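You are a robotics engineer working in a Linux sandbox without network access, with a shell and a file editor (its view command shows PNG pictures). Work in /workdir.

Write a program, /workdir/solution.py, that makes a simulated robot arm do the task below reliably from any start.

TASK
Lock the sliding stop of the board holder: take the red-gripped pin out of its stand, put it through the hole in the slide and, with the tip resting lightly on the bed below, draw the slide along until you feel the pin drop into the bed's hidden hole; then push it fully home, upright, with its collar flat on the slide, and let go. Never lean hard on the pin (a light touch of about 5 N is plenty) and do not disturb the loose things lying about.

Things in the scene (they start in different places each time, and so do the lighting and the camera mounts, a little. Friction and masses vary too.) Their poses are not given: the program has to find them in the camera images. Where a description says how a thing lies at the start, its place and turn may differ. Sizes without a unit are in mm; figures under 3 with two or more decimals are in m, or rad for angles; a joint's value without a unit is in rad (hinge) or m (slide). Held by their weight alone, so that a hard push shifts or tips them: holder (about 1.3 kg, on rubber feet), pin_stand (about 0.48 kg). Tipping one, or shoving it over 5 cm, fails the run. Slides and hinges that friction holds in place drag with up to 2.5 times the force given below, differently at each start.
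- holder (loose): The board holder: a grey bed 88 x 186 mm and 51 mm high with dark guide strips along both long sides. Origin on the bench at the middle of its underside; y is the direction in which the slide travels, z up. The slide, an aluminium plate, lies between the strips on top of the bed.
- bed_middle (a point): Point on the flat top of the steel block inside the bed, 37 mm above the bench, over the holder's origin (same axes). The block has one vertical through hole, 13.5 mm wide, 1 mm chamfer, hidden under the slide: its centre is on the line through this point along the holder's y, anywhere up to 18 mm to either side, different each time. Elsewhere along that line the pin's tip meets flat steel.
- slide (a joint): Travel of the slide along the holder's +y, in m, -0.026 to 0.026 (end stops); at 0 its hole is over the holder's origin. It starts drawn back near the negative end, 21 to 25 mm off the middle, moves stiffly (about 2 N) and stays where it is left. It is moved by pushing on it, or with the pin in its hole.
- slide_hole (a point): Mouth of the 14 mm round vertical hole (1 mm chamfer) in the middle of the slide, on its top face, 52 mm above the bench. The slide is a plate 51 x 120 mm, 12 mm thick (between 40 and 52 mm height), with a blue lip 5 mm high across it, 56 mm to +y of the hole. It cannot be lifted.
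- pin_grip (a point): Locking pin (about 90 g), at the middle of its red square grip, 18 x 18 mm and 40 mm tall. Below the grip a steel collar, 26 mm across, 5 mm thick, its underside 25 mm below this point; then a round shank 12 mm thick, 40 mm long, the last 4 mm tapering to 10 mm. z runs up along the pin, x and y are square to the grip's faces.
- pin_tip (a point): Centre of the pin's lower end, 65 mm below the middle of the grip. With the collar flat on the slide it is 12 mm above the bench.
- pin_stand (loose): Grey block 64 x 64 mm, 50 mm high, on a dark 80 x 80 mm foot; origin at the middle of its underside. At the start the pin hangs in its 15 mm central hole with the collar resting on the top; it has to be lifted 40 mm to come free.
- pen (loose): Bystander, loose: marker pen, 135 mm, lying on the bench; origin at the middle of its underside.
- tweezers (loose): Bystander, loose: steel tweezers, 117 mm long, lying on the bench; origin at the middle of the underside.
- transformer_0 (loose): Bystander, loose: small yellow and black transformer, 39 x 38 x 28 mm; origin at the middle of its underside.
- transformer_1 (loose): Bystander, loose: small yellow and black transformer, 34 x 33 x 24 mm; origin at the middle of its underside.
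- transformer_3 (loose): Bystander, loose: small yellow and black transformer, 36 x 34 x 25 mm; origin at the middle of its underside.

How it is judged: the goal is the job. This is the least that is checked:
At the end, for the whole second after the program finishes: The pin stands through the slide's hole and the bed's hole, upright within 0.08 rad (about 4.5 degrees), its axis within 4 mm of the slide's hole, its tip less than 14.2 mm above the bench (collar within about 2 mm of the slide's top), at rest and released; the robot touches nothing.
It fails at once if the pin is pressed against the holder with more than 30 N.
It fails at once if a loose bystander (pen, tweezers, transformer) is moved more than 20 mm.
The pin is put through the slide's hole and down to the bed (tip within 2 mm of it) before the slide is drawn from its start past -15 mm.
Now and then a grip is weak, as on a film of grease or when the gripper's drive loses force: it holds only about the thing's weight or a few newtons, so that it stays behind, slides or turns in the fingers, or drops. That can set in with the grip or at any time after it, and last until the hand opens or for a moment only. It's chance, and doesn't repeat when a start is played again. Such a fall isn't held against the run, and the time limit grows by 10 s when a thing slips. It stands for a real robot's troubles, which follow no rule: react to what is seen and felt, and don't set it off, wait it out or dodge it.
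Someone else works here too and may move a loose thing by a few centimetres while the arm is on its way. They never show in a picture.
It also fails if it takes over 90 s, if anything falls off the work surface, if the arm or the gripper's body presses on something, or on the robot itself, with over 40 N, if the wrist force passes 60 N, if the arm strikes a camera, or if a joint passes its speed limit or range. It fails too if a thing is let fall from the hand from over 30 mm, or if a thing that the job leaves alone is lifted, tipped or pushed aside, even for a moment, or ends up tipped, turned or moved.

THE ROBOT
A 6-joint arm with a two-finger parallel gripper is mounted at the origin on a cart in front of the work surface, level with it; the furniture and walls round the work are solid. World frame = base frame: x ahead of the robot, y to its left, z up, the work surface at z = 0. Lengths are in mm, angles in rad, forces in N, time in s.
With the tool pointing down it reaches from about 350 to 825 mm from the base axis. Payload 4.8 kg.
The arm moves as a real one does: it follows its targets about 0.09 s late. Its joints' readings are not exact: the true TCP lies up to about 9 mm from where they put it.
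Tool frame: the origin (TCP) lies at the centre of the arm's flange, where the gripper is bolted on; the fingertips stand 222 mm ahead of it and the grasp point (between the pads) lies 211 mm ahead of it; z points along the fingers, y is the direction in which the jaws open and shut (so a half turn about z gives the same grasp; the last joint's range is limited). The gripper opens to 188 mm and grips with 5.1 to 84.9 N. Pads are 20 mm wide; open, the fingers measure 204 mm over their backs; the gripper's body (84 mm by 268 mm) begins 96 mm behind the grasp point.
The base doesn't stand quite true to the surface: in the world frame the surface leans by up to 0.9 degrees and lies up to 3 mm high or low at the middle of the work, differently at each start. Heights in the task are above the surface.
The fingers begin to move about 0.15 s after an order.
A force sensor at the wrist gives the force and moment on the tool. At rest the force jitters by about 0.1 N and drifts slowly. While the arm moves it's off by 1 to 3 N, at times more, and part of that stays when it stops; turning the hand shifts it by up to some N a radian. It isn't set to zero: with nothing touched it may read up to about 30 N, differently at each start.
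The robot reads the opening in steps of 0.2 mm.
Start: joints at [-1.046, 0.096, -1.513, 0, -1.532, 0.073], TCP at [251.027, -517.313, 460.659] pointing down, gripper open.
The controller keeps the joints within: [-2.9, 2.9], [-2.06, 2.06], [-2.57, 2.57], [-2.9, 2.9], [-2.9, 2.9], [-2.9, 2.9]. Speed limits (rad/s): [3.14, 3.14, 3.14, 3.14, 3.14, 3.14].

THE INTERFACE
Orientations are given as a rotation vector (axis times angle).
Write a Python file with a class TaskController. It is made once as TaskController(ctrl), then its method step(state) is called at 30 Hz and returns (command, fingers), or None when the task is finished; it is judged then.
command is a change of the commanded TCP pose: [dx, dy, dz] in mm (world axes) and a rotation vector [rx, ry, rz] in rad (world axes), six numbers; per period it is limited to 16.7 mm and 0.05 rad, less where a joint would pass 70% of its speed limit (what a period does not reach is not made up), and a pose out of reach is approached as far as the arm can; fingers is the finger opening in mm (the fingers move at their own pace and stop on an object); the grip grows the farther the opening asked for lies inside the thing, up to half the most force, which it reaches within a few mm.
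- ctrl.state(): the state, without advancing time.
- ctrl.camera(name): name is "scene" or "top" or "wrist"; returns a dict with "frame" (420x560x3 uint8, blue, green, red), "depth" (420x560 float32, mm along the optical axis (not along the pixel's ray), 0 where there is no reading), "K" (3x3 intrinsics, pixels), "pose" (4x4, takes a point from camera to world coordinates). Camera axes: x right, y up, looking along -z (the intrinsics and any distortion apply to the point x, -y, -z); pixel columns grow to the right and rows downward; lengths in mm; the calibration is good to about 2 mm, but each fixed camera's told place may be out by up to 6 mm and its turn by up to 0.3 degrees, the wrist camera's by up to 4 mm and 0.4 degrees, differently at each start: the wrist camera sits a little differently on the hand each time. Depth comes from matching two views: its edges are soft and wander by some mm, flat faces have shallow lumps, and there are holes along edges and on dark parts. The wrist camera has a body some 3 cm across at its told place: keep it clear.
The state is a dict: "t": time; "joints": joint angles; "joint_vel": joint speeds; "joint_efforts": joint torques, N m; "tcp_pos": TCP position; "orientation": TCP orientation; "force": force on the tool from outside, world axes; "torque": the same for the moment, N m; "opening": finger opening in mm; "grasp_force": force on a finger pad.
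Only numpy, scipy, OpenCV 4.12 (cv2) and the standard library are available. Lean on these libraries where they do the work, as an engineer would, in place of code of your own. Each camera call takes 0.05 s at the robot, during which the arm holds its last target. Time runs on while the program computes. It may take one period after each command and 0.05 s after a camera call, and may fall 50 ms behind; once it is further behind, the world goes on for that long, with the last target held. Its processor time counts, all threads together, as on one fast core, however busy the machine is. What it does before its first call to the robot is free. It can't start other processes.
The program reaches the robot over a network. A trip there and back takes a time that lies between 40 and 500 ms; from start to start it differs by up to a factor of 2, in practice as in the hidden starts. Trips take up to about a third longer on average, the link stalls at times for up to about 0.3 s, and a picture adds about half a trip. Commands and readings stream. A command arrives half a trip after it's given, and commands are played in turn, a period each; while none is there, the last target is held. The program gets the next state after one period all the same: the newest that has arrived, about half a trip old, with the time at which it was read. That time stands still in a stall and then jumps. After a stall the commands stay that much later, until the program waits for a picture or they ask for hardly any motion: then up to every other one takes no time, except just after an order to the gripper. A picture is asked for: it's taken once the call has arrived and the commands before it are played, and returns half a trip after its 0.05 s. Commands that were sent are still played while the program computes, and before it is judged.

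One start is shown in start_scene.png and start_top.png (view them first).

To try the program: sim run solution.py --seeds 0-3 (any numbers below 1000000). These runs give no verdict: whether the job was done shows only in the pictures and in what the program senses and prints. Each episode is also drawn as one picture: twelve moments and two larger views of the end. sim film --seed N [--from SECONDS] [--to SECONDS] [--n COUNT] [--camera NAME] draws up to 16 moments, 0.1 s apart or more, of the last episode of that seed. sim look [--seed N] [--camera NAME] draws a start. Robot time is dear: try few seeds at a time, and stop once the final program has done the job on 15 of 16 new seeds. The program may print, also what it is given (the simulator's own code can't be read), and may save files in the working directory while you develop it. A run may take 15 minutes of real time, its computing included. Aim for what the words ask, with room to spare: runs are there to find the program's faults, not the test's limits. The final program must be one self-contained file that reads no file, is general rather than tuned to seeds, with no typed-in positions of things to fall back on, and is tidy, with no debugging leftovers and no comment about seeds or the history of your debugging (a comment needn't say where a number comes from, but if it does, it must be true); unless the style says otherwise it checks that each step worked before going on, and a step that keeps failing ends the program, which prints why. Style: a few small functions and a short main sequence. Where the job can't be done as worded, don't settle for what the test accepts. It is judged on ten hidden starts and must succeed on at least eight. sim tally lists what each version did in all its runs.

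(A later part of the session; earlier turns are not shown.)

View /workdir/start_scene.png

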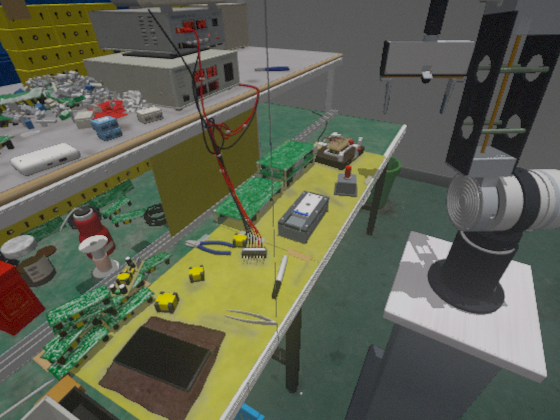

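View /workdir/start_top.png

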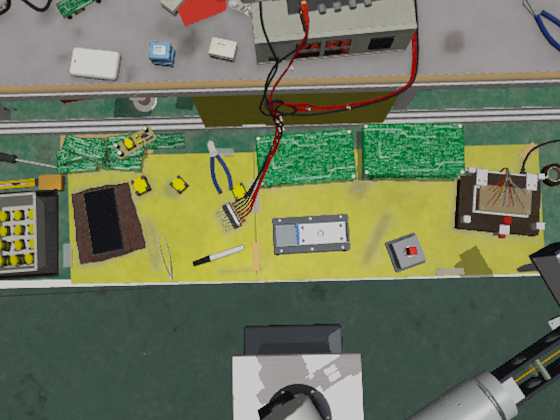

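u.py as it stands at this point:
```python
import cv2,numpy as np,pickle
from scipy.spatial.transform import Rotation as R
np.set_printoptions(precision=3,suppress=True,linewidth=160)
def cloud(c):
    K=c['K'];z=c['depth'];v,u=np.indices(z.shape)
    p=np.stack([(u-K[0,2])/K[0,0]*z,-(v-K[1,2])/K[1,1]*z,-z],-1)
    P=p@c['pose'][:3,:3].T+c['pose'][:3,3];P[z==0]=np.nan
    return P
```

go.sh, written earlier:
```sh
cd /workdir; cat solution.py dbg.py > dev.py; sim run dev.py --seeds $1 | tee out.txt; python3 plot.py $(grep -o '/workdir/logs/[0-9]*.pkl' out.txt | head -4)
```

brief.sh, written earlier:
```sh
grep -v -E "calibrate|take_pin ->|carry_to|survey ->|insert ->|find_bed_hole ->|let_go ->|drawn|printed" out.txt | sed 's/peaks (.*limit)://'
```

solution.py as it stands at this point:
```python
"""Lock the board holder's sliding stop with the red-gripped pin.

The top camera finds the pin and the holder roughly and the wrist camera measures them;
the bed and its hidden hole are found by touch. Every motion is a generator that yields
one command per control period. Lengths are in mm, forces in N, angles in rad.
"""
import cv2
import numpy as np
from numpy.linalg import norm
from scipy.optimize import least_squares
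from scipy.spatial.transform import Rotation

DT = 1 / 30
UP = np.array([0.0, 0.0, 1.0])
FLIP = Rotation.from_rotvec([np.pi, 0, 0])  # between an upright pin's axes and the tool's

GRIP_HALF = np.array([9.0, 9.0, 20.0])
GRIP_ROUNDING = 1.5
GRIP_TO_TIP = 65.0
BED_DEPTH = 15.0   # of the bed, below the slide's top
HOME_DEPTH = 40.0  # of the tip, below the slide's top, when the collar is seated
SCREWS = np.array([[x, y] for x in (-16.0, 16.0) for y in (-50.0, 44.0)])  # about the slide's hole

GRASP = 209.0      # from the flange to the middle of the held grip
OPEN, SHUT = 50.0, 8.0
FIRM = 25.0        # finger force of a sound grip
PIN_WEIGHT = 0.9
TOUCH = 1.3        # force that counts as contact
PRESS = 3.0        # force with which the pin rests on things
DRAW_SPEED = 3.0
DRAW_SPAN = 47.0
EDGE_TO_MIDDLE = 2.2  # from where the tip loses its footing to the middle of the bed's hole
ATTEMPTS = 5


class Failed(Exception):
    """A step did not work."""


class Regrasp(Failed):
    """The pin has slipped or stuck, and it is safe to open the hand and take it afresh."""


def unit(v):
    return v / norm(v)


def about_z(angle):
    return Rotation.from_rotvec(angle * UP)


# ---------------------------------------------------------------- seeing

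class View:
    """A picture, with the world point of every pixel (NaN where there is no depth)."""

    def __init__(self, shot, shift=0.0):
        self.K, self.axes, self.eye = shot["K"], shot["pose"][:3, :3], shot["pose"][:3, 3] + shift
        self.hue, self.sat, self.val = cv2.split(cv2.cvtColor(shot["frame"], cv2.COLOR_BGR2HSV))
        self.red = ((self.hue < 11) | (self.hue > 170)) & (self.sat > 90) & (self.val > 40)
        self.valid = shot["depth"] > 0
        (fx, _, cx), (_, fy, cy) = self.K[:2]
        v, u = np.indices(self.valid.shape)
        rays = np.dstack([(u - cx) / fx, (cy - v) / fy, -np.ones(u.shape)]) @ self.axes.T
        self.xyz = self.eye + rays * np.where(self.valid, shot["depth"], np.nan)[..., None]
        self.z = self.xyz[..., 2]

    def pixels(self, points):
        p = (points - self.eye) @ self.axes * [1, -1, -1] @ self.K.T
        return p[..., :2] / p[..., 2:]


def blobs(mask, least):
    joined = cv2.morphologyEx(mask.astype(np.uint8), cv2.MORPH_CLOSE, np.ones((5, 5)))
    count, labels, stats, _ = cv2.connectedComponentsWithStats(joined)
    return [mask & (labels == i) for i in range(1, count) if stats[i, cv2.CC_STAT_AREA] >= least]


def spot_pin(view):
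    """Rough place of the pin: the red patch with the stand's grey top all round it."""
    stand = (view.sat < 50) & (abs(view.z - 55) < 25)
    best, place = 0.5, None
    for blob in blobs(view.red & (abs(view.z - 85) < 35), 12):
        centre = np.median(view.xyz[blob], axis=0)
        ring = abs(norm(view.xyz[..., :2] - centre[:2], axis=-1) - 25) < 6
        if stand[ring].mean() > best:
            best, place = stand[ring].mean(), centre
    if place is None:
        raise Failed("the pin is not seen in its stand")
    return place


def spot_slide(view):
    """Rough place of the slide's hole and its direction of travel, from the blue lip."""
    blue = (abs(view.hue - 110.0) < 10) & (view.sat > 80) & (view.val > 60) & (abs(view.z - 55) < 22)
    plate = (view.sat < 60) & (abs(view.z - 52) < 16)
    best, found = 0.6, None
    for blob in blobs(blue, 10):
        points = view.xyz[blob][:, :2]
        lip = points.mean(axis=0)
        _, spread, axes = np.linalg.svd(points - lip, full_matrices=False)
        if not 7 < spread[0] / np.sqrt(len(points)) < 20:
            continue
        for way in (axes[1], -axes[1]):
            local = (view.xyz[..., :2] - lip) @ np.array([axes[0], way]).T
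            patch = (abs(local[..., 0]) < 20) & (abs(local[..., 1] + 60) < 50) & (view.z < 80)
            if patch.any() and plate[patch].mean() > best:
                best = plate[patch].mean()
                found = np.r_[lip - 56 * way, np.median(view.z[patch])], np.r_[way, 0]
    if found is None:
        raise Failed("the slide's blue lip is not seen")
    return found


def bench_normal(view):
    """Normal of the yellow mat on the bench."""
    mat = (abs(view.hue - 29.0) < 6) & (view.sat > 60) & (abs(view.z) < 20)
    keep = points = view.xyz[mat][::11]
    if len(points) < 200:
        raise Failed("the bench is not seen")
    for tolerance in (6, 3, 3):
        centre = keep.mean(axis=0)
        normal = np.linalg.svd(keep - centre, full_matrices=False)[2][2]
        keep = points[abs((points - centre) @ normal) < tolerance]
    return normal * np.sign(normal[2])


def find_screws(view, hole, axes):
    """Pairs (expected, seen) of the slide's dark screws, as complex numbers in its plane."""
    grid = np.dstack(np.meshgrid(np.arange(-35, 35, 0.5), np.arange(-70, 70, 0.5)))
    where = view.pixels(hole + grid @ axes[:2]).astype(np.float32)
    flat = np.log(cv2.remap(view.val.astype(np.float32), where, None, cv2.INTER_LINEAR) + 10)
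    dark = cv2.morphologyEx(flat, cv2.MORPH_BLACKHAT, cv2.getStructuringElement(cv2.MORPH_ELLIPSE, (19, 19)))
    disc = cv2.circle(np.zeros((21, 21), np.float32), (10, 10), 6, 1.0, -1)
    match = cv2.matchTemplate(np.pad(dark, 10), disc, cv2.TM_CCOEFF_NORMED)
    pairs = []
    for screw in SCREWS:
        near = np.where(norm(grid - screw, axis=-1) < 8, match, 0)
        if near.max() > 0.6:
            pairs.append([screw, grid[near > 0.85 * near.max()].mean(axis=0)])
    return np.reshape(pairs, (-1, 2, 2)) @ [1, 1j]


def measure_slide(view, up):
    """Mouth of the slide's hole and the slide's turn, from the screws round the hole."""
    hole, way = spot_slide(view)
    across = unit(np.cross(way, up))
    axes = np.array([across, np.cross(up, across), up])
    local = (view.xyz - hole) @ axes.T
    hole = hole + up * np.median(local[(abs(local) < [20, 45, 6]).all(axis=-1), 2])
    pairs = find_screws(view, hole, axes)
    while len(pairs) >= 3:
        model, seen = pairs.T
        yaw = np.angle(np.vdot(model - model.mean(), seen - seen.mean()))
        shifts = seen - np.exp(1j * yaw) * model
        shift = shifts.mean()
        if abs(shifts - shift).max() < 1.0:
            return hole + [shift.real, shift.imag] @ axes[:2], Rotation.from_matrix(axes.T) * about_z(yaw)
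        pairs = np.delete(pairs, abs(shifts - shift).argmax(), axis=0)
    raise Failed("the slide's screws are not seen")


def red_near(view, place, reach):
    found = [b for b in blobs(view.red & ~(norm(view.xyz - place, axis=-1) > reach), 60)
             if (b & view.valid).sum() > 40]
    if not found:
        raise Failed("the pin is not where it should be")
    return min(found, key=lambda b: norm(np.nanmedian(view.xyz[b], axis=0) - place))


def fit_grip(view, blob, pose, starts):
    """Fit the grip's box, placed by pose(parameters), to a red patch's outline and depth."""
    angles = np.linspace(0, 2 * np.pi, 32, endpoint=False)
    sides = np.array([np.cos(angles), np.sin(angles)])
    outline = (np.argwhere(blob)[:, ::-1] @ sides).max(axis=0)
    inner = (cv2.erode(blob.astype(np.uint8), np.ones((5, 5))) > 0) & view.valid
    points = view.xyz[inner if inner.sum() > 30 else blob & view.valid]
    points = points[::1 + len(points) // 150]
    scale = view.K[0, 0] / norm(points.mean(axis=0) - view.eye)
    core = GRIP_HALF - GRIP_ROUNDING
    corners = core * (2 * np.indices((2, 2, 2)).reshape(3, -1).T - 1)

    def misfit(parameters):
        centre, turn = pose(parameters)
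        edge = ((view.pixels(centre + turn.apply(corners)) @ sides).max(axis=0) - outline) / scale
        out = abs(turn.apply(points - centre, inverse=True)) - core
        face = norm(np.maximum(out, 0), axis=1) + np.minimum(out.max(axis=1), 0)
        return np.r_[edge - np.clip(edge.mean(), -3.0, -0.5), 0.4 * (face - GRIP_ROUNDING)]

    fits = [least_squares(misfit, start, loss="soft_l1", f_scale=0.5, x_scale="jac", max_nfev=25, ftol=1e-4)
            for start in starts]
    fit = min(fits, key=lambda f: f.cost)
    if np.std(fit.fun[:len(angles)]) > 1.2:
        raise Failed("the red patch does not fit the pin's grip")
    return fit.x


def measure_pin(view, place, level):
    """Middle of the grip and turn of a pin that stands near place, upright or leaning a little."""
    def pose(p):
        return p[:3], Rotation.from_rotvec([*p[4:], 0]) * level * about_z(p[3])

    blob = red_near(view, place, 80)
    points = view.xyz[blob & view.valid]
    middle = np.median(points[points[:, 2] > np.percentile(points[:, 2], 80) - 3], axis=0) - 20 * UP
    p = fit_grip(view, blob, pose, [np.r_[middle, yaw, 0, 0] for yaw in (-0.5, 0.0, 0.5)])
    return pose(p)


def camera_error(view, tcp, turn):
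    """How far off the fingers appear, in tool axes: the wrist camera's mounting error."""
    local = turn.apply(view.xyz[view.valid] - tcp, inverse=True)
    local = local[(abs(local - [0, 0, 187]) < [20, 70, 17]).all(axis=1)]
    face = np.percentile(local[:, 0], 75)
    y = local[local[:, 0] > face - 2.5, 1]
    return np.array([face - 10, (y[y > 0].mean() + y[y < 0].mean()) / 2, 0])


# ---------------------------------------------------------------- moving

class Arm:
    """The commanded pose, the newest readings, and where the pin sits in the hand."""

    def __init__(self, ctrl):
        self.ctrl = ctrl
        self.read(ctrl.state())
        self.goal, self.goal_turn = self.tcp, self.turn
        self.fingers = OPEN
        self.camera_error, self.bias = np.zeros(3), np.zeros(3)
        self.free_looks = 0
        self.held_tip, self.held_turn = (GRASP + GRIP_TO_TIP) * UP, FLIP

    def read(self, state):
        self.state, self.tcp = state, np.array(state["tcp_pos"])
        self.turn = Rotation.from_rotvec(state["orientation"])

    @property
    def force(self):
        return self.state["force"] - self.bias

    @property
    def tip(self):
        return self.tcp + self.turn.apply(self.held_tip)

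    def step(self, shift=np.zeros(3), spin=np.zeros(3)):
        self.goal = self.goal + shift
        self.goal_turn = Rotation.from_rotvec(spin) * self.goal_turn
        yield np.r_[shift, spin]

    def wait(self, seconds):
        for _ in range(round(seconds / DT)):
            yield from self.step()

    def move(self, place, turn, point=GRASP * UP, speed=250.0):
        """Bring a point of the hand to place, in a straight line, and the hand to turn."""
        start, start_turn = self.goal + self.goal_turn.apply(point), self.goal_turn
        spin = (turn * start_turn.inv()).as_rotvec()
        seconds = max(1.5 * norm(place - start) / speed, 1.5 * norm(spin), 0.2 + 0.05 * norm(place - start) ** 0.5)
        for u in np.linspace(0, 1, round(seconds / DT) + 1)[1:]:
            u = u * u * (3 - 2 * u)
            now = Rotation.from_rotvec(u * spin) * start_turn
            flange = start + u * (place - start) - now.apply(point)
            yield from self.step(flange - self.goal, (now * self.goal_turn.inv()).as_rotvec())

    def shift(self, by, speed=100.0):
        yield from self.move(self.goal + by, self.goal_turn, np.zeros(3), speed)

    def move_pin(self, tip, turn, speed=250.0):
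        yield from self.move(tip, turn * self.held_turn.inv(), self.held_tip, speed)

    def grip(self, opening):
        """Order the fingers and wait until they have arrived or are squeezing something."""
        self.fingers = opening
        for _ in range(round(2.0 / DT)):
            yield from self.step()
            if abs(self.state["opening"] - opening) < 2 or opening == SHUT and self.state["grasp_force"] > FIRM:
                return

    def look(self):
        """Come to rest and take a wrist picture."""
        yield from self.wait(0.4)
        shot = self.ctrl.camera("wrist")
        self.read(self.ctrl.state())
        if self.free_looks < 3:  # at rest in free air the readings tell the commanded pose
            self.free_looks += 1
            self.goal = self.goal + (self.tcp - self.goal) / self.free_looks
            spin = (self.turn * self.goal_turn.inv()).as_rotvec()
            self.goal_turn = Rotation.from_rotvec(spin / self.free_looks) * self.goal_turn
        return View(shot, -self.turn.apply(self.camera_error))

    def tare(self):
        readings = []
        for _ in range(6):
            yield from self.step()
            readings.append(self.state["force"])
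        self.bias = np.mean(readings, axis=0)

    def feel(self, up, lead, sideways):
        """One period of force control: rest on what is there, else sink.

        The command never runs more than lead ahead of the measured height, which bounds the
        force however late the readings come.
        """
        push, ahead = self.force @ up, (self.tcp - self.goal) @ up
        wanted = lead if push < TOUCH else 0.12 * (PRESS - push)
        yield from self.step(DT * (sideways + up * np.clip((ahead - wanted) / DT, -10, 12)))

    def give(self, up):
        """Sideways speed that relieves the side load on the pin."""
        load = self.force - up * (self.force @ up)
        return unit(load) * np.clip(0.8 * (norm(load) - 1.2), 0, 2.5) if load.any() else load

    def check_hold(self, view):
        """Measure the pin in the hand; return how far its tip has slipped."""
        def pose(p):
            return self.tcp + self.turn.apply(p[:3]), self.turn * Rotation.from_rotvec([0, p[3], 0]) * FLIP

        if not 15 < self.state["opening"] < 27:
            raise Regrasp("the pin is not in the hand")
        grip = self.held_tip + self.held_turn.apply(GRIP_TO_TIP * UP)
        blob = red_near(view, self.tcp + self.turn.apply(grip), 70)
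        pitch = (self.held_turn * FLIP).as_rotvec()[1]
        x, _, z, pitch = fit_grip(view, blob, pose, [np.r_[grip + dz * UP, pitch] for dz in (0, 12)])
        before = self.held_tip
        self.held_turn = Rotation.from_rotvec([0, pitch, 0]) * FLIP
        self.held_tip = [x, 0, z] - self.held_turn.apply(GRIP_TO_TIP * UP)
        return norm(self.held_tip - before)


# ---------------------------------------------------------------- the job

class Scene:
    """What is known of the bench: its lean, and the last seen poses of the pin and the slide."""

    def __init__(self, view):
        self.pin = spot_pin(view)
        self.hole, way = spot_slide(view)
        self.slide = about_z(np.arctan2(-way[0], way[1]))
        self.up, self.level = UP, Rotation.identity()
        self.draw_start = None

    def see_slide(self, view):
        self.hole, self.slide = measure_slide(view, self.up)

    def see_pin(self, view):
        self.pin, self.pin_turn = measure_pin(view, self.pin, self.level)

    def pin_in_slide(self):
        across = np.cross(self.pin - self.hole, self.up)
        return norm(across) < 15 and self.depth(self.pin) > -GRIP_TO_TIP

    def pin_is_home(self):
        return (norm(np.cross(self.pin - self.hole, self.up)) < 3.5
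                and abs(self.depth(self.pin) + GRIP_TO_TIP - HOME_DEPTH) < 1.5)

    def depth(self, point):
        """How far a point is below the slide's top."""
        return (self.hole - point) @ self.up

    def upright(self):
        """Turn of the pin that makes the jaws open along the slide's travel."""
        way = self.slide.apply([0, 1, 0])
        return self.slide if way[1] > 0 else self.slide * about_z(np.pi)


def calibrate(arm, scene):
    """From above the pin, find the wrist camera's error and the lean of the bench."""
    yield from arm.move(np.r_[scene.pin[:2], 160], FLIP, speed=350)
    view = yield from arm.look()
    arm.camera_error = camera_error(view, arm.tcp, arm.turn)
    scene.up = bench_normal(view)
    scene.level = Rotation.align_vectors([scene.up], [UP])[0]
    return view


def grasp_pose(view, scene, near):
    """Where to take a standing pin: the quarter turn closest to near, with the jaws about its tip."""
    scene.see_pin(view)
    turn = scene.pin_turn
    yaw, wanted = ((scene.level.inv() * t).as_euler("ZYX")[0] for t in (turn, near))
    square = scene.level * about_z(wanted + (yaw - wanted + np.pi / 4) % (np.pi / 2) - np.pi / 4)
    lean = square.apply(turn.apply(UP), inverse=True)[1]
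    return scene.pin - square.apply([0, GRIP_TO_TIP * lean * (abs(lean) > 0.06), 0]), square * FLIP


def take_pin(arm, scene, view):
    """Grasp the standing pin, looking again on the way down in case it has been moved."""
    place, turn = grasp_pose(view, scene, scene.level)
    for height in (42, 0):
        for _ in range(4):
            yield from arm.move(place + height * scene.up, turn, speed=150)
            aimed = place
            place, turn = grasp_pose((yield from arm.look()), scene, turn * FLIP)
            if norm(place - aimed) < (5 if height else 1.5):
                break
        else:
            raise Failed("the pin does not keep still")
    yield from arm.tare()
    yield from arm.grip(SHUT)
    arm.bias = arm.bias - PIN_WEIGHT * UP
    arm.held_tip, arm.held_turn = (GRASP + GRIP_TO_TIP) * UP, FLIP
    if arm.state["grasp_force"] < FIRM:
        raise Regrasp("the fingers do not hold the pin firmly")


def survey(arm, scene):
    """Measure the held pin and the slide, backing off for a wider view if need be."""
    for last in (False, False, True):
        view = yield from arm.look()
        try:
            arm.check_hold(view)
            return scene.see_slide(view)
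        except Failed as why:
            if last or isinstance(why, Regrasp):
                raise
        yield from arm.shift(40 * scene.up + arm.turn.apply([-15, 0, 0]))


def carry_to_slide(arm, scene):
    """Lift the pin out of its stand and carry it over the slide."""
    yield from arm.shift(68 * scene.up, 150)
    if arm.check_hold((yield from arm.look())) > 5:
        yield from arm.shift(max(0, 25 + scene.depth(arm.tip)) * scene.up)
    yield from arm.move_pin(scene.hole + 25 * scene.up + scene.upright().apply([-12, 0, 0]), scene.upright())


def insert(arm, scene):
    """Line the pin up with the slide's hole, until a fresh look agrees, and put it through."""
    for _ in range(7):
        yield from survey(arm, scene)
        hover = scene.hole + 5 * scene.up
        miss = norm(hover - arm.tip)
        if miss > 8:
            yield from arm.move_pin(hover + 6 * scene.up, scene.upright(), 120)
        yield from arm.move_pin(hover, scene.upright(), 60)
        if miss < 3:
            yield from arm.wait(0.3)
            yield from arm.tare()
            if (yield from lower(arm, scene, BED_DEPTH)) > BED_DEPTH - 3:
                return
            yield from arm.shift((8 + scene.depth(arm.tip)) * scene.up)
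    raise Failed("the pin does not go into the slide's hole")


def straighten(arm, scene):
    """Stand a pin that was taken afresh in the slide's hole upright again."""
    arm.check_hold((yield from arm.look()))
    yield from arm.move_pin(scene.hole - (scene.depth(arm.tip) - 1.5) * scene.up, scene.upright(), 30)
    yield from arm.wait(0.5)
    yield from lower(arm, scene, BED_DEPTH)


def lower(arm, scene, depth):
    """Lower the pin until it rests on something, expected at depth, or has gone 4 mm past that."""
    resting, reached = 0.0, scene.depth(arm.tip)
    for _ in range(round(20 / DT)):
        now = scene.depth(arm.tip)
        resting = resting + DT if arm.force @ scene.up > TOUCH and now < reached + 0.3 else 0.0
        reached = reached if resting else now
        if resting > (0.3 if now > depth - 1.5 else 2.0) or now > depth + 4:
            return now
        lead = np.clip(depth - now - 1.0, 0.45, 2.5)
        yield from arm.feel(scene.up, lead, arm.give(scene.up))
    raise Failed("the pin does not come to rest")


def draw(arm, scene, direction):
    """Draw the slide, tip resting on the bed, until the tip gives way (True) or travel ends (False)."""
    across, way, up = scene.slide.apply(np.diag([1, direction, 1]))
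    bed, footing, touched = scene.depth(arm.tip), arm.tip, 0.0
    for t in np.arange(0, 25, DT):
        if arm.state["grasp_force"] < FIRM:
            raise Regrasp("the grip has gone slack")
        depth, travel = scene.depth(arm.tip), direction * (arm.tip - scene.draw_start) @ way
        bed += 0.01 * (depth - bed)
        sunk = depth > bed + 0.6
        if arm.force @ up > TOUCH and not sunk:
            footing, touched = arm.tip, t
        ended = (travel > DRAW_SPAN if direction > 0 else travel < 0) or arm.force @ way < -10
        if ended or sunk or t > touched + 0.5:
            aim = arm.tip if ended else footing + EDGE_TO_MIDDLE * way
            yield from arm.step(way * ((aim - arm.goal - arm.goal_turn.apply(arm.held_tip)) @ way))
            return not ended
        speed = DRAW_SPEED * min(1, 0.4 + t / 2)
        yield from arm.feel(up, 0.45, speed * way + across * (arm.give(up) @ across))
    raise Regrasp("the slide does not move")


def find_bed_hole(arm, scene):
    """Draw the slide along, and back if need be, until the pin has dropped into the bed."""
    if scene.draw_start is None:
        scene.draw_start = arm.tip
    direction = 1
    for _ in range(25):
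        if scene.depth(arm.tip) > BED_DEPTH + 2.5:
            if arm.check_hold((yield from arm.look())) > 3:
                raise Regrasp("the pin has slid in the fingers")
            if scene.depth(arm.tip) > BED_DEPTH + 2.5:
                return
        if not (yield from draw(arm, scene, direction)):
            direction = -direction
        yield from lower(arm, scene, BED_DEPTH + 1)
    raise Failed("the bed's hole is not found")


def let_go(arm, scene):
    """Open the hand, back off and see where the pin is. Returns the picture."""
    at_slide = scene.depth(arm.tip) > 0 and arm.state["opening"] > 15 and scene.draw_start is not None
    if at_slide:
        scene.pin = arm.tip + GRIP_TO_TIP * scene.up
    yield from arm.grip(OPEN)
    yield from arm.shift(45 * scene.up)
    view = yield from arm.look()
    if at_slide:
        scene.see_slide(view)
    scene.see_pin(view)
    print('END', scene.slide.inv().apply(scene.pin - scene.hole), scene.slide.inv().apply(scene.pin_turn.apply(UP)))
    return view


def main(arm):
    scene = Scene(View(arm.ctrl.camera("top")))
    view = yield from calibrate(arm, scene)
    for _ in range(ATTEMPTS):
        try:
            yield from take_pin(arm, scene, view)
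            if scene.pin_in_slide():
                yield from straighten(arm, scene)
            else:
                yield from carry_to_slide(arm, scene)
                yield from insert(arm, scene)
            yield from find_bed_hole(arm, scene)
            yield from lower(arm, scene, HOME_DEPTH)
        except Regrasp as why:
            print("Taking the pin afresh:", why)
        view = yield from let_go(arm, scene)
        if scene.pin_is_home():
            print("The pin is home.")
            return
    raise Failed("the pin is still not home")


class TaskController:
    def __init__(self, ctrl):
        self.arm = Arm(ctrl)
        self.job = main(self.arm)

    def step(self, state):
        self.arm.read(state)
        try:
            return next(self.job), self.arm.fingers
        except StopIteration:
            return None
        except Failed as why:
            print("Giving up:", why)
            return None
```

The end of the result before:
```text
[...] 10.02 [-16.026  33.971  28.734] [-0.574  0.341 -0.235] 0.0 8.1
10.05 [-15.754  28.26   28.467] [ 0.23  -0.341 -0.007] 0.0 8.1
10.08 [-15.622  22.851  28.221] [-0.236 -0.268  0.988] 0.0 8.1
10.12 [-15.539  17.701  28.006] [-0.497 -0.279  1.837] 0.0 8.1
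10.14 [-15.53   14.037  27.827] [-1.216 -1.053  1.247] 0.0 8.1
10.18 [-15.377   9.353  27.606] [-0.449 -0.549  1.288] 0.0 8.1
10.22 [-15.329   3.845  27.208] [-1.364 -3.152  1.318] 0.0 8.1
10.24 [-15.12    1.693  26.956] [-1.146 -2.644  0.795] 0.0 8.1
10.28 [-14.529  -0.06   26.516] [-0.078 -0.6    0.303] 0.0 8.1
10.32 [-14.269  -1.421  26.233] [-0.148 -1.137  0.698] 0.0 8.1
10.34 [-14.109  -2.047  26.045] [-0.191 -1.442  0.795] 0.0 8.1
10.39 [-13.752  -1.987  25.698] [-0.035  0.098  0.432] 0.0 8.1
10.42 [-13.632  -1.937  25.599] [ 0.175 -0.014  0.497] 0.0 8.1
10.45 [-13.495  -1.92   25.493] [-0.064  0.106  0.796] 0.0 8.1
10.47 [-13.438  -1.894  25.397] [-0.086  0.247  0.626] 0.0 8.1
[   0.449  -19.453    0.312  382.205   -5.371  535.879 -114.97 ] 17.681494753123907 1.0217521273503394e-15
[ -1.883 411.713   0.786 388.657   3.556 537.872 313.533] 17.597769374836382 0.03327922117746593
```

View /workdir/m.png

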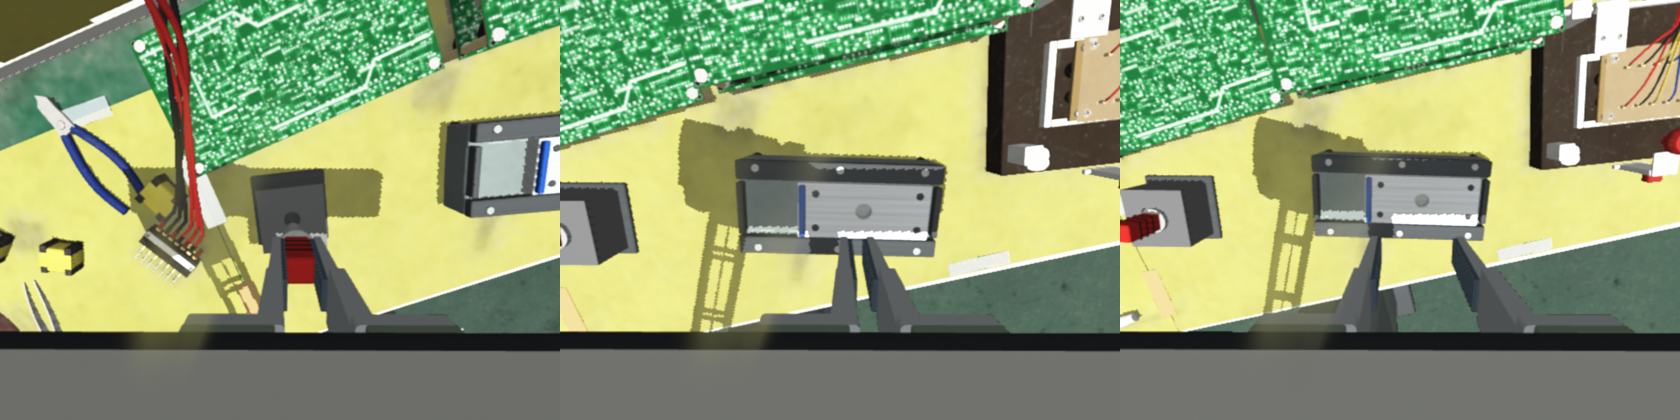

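```bash
cd /workdir; cat > a9.py <<'E'
from u import *
import glob
S=[l[7] for f in glob.glob('logs/*') for l in pickle.load(open(f,'rb'))[0][:300:15]]+[l[0] for l in pickle.load(open('d1.pkl','rb'))[0][::5]]
q=np.array([s['joints'] for s in S]);X=np.array([s['tcp_pos'] for s in S])
z=lambda a:R.from_rotvec(a[:,None]*[0,0,1]);y=lambda a:R.from_rotvec(a[:,None]*[0,1,0])
r1=z(q[:,0]);r2=r1*y(q[:,1]);r3=r2*y(-q[:,2]);r4=r3*z(q[:,3]);r5=r4*y(-q[:,4])
cols=[(r1,0),(r1,1),(r1,2),(r2,0),(r2,2),(r3,0),(r3,2),(r4,0),(r4,1),(r5,0),(r5,2)]
A=np.stack([r.as_matrix()[:,:,k].ravel() for r,k in cols],1);w=np.linalg.lstsq(A,X.ravel())[0];print(w,(A@w-X.ravel()).std())
O=R.from_rotvec([s['orientation'] for s in S]);print(((r5*z(q[:,5])).inv()*O).as_rotvec()[:3],q.min(0),q.max(0))
E
python3 a9.py; sim film --seed 19 --from 7 --to 12 --n 4 --camera scene
```

View /workdir/pics/film_13_7.png

```text
[ -0.    10.76 243.89   0.   386.3    0.   536.71  -0.   -52.65   0.   146.97] 3.1594158173680747e-13
[[-0.    -0.     3.142]
 [-0.    -0.     3.142]
 [-0.     0.    -3.142]] [-1.05  -0.352 -2.127 -0.016 -1.53  -1.271] [ 0.216  0.259 -1.513  0.02  -1.175  0.964]
picture: /workdir/pics/part_1_19.png
```

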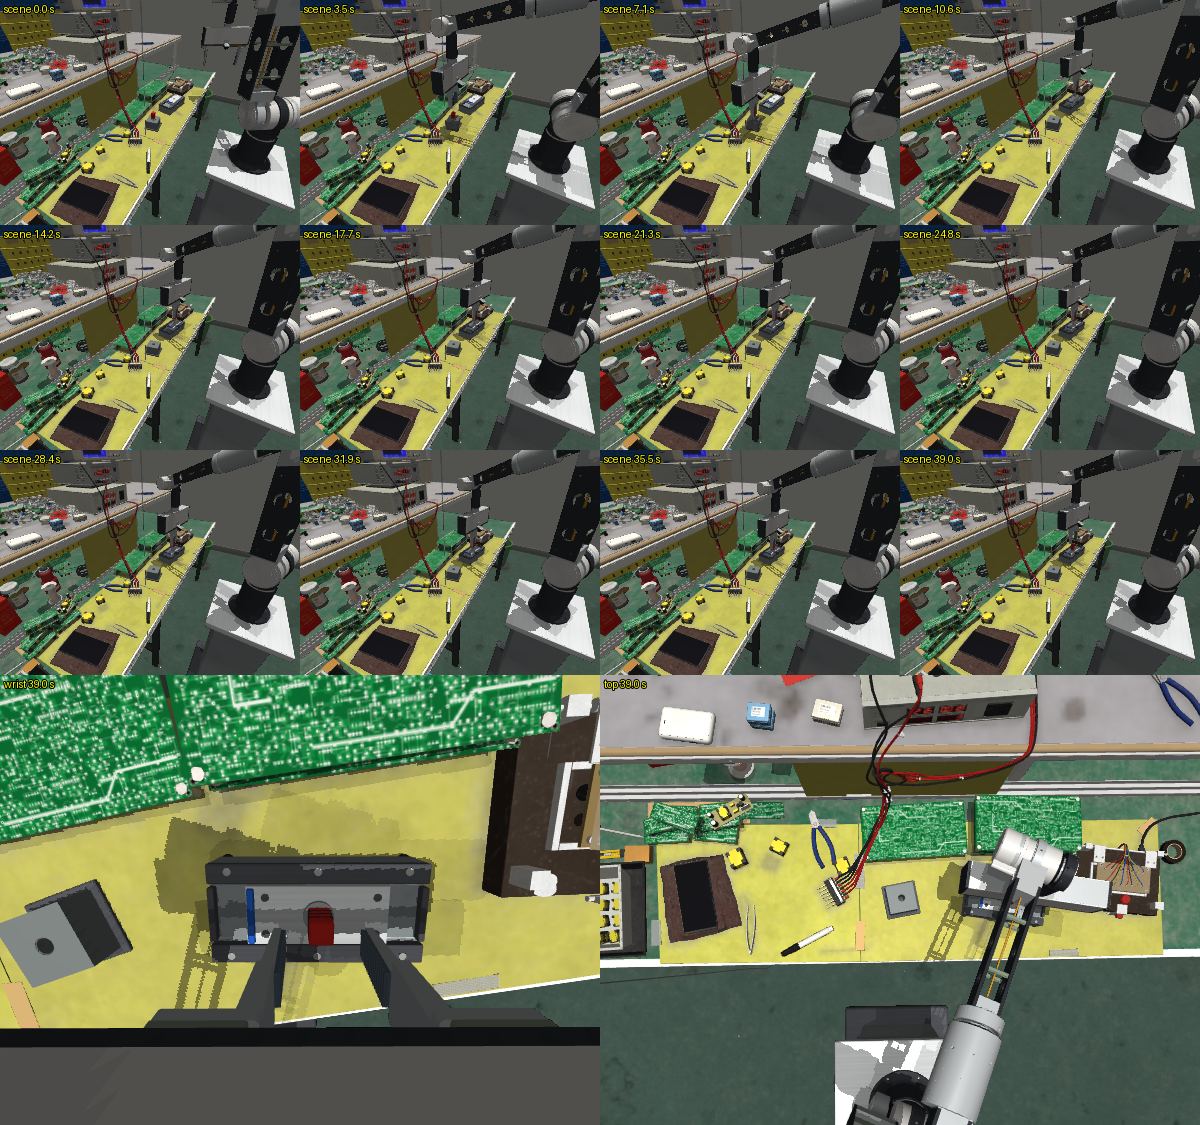

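```bash
cd /workdir; cat > t_drop.py <<'E'

def main(arm):
    scene = Scene(View(arm.ctrl.camera("top")))
    view = yield from calibrate(arm, scene)
    yield from take_pin(arm, scene, view)
    out=[]
    for f in (16,17,17.4,17.7,17.9,18.1,18.4):
        arm.fingers=f
        yield from arm.wait(.8)
        out.append((f,round(arm.state['opening'],2),round(arm.state['grasp_force'],2)))
    print(out)
    yield from arm.grip(SHUT)
    yield from arm.shift(68 * scene.up, 150)
    p0=arm.goal.copy();D=norm((scene.hole-scene.pin)[:2])
    for c in arm.move_pin(scene.hole + 25 * scene.up, scene.upright()):
        if norm(arm.goal-p0)>0.12*D: arm.fingers=24
        yield c
    arm.fingers=50
    yield from arm.move(np.r_[(scene.hole+scene.pin)[:2]/2,200],FLIP)
    yield from arm.look()
    yield from arm.wait(1.5)
    yield from arm.look()
E
cat solution.py t_drop.py dbg.py > dev2.py; sim run dev2.py --seeds 19-22 > out.txt; bash brief.sh; python3 -c "
from u import *
import re
r=[]
for f in re.findall('/workdir/logs/\d*.pkl',open('out.txt').read()):
    L,P=pickle.load(open(f,'rb'));r.append(np.vstack([p[1]['frame'][:330] for p in P[-2:]]))
cv2.imwrite('m.png',np.vstack([np.hstack(r[:2]),np.hstack(r[2:])]))"
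```

View /workdir/m.png

```text
seed 19: ran (20.38 s, 0.15 s of it while the program computed)
   {'wrist_N': 5.57, 'joint_speed': 0.25}
    [(16, 17.73, 42.44), (17, 17.73, 35.32), (17.4, 17.93, 21.19), (17.7, 17.93, 10.63), (17.9, 17.93, 3.99), (18.1, 18.12, 0.03), (18.4, 18.32, 0.0)]
    log /workdir/logs/2187224.pkl camerr [-1.63 -2.84  0.  ]
seed 20: ran (20.07 s, 0.39 s of it while the program computed)
   {'wrist_N': 5.87, 'joint_speed': 0.24}; upsets: ['holder was moved 26 mm at 1.6 s']
    [(16, 17.73, 42.27), (17, 17.93, 36.28), (17.4, 17.93, 9.19), (17.7, 17.93, 10.59), (17.9, 17.93, 3.53), (18.1, 18.12, 0.09), (18.4, 18.32, 0.0)]
    log /workdir/logs/2187256.pkl camerr [-0.21 -0.51  0.  ]
seed 21: ran (18.44 s, 0.29 s of it while the program computed)
   {'wrist_N': 3.22, 'joint_speed': 0.3}
    [(16, 17.73, 42.44), (17, 17.73, 35.43), (17.4, 17.93, 21.6), (17.7, 17.93, 11.77), (17.9, 18.12, 5.88), (18.1, 18.12, 1.17), (18.4, 18.32, 0.0)]
    log /workdir/logs/2187255.pkl camerr [ 0.89 -0.56  0.  ]
seed 22: ran (20.19 s, 0.43 s of it while the program computed)
   {'wrist_N': 3.19, 'joint_speed': 0.25}
    [(16, 17.73, 42.43), (17, 17.73, 35.36), (17.4, 17.93, 21.21), (17.7, 17.93, 10.83), (17.9, 17.93, 4.47), (18.1, 18.12, 0.04), (18.4, 18.32, 0.0)]
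    log /workdir/logs/2187249.pkl camerr [-1.91 -0.05  0.  ]
4 run
<string>:5: SyntaxWarning: invalid escape sequence '\d'
```

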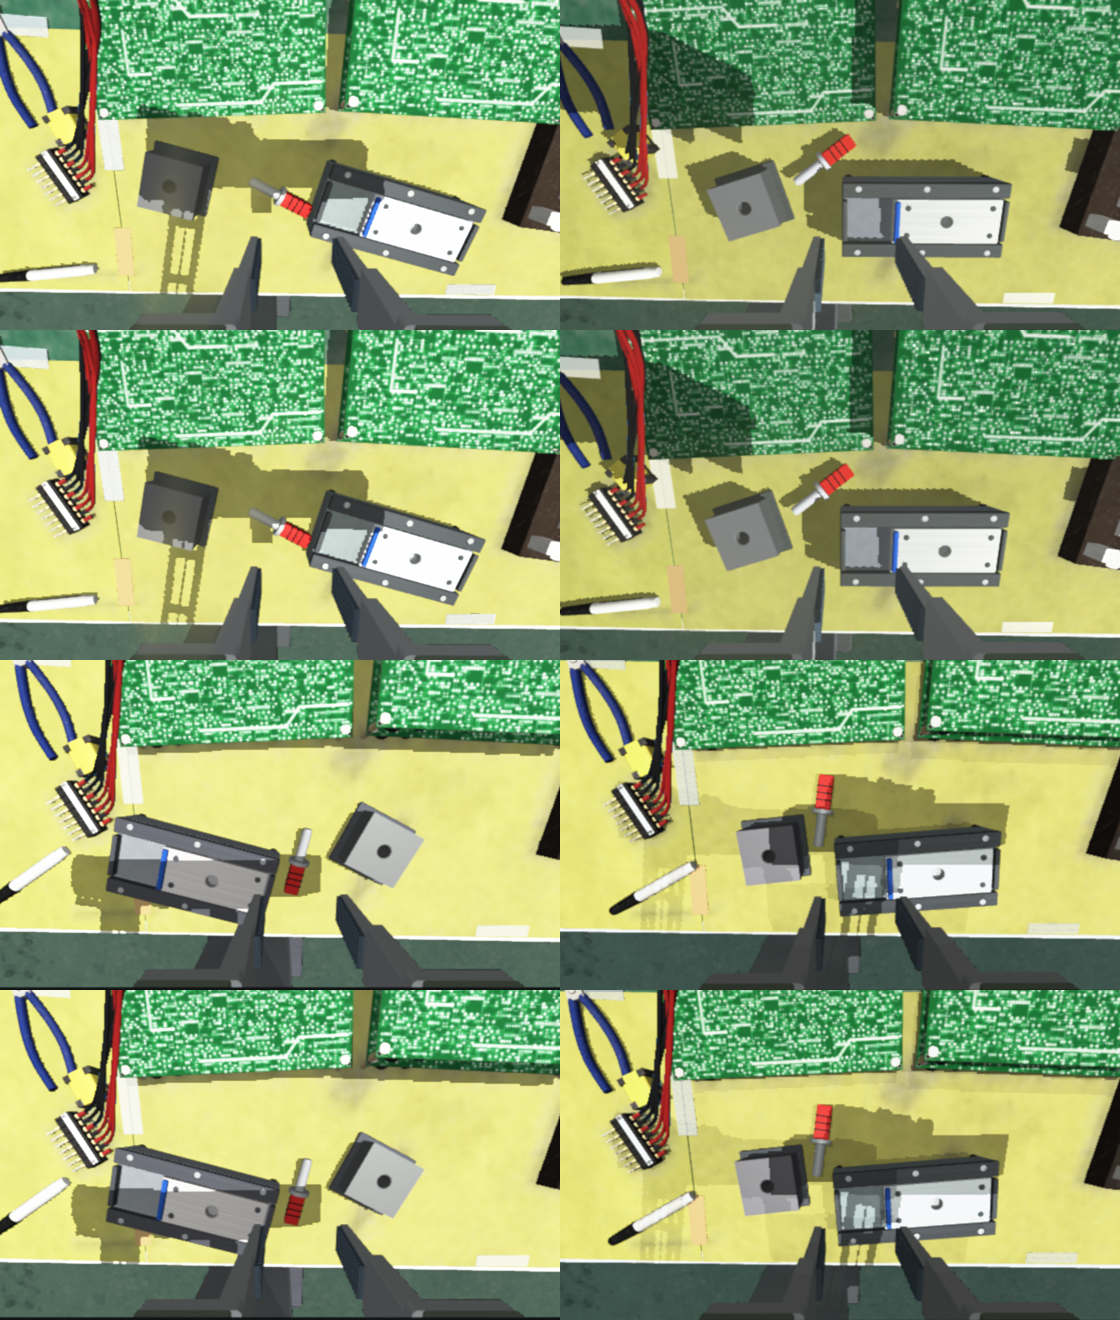

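```bash
cd /workdir; cp solution.py v_heavy.py; python3 - <<'E'
s=open('solution.py').read()
s=s.replace('''            yield from arm.step(way * ((aim - arm.goal - arm.goal_turn.apply(arm.held_tip)) @ way))
''','''            shift = aim - arm.goal - arm.goal_turn.apply(arm.held_tip)
            yield from arm.step(shift - up * (shift @ up))
''')
s=s.replace("yield from lower(arm, scene, BED_DEPTH + 1)","yield from lower(arm, scene, BED_DEPTH)")
s=s.replace("(0.3 if now > depth - 1.5 else 2.0)","(0.3 if abs(now - depth) < 1.5 else 2.0)")
s=s.replace('''    bed, footing, touched = scene.depth(arm.tip), arm.tip, 0.0
''','''    bed, footing, touched = scene.depth(arm.tip), arm.tip, 0.0
    if fresh:
        yield from arm.shift(1.2 * up)
        for _ in range(60):
            if scene.depth(arm.tip) < bed - 0.25:
                break
            yield from arm.step()
        touched = 2.0
''')
s=s.replace("def draw(arm, scene, direction):","def draw(arm, scene, direction, fresh):").replace("draw(arm, scene, direction))","draw(arm, scene, direction, _ == 0))")
s=s.replace("bed += 0.01 * (depth - bed)\n        sunk = depth > bed + 0.6\n        if arm.force @ up > TOUCH and not sunk:\n","sunk = depth > bed + 0.6\n        if arm.force @ up > TOUCH and not sunk:\n            bed += 0.01 * (depth - bed)\n")
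s=s.replace("footing, touched = arm.tip, t","footing, touched = arm.tip, max(t, 1)")
open('solution.py','w').write(s)
E
bash go.sh 10,5,13,6 >/dev/null; bash brief.sh | grep -v hold
```

View /workdir/m.png

```text
seed 10: ran (37.94 s, 0.78 s of it while the program computed)
   {'wrist_N': 9.94, 'joint_speed': 0.48}
    [11.6-14.7] lower -> 14.65 [-0.03  0.21  4.01]
    [14.7-28.5] draw -> 1.0 [ 1.02 -2.58  0.48]
    [28.5-30.8] lower -> 19.11 [-0.07  0.02  0.35]
    [31.5-34.5] lower -> 39.79 [-0.35 -0.17  4.34]
    END [-0.65  0.34 25.02] [-0.01  0.    1.  ]
    The pin is home.
    log /workdir/logs/2190004.pkl camerr [-2.78 -2.97  0.  ]
    draw Fz mean/max 5.0 6.7 Fy -2.3 3.5 touch 0.88
seed 5: ran (41.97 s, 0.59 s of it while the program computed)
   {'wrist_N': 9.48, 'joint_speed': 0.33}
    [13.0-17.0] lower -> 15.29 [-0.22  0.15  2.63]
    [17.0-31.3] draw -> 1.0 [ 0.   -2.89 -0.07]
    [31.3-34.1] lower -> 19.08 [0.3  0.05 0.3 ]
    [34.8-38.5] lower -> 39.94 [-0.09  0.89  2.47]
    END [-0.51  0.11 24.47] [0.01 0.02 1.  ]
    The pin is home.
    log /workdir/logs/2190065.pkl camerr [2.7  0.22 0.  ]
    draw Fz mean/max 2.9 4.4 Fy -2.6 3.9 touch 0.89
seed 13: ran (42.17 s, 0.61 s of it while the program computed)
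    [13.5-17.3] lower -> 14.77 [0.31 0.33 2.36]
    [17.3-31.5] draw -> 1.0 [-0.67 -2.43 -0.72]
    [31.5-34.5] lower -> 19.06 [-0.06  0.3  -0.11]
    [35.2-38.8] lower -> 40.15 [-0.    0.44  2.89]
    END [-0.1  -0.16 24.89] [0.01 0.02 1.  ]
    The pin is home.
    log /workdir/logs/2190058.pkl camerr [-0.4   1.01  0.  ]
    draw Fz mean/max 3.0 4.2 Fy -1.7 3.0 touch 0.84
seed 6: ran (41.62 s, 0.55 s of it while the program computed)
   {'wrist_N': 9.75, 'joint_speed': 0.31}
    [11.7-15.2] lower -> 14.38 [ 0.09 -0.21  3.42]
    [15.2-19.6] draw -> 1.0 [-1.47 -3.2   0.61]
    [19.6-20.4] lower -> 14.35 [-0.42  0.94  2.5 ]
    [20.4-31.3] draw -> 1.0 [ 0.17 -2.76 -0.45]
    [31.3-34.2] lower -> 19.0 [0.13 0.19 0.01]
    [34.9-38.2] lower -> 39.52 [0.08 0.42 3.4 ]
    END [-0.82 -0.21 25.03] [0. 0. 1.]
    The pin is home.
    log /workdir/logs/2190096.pkl camerr [-1.02  0.37  0.  ]
    draw Fz mean/max 4.9 9.8 Fy -2.2 4.7 touch 0.8
4 run
```

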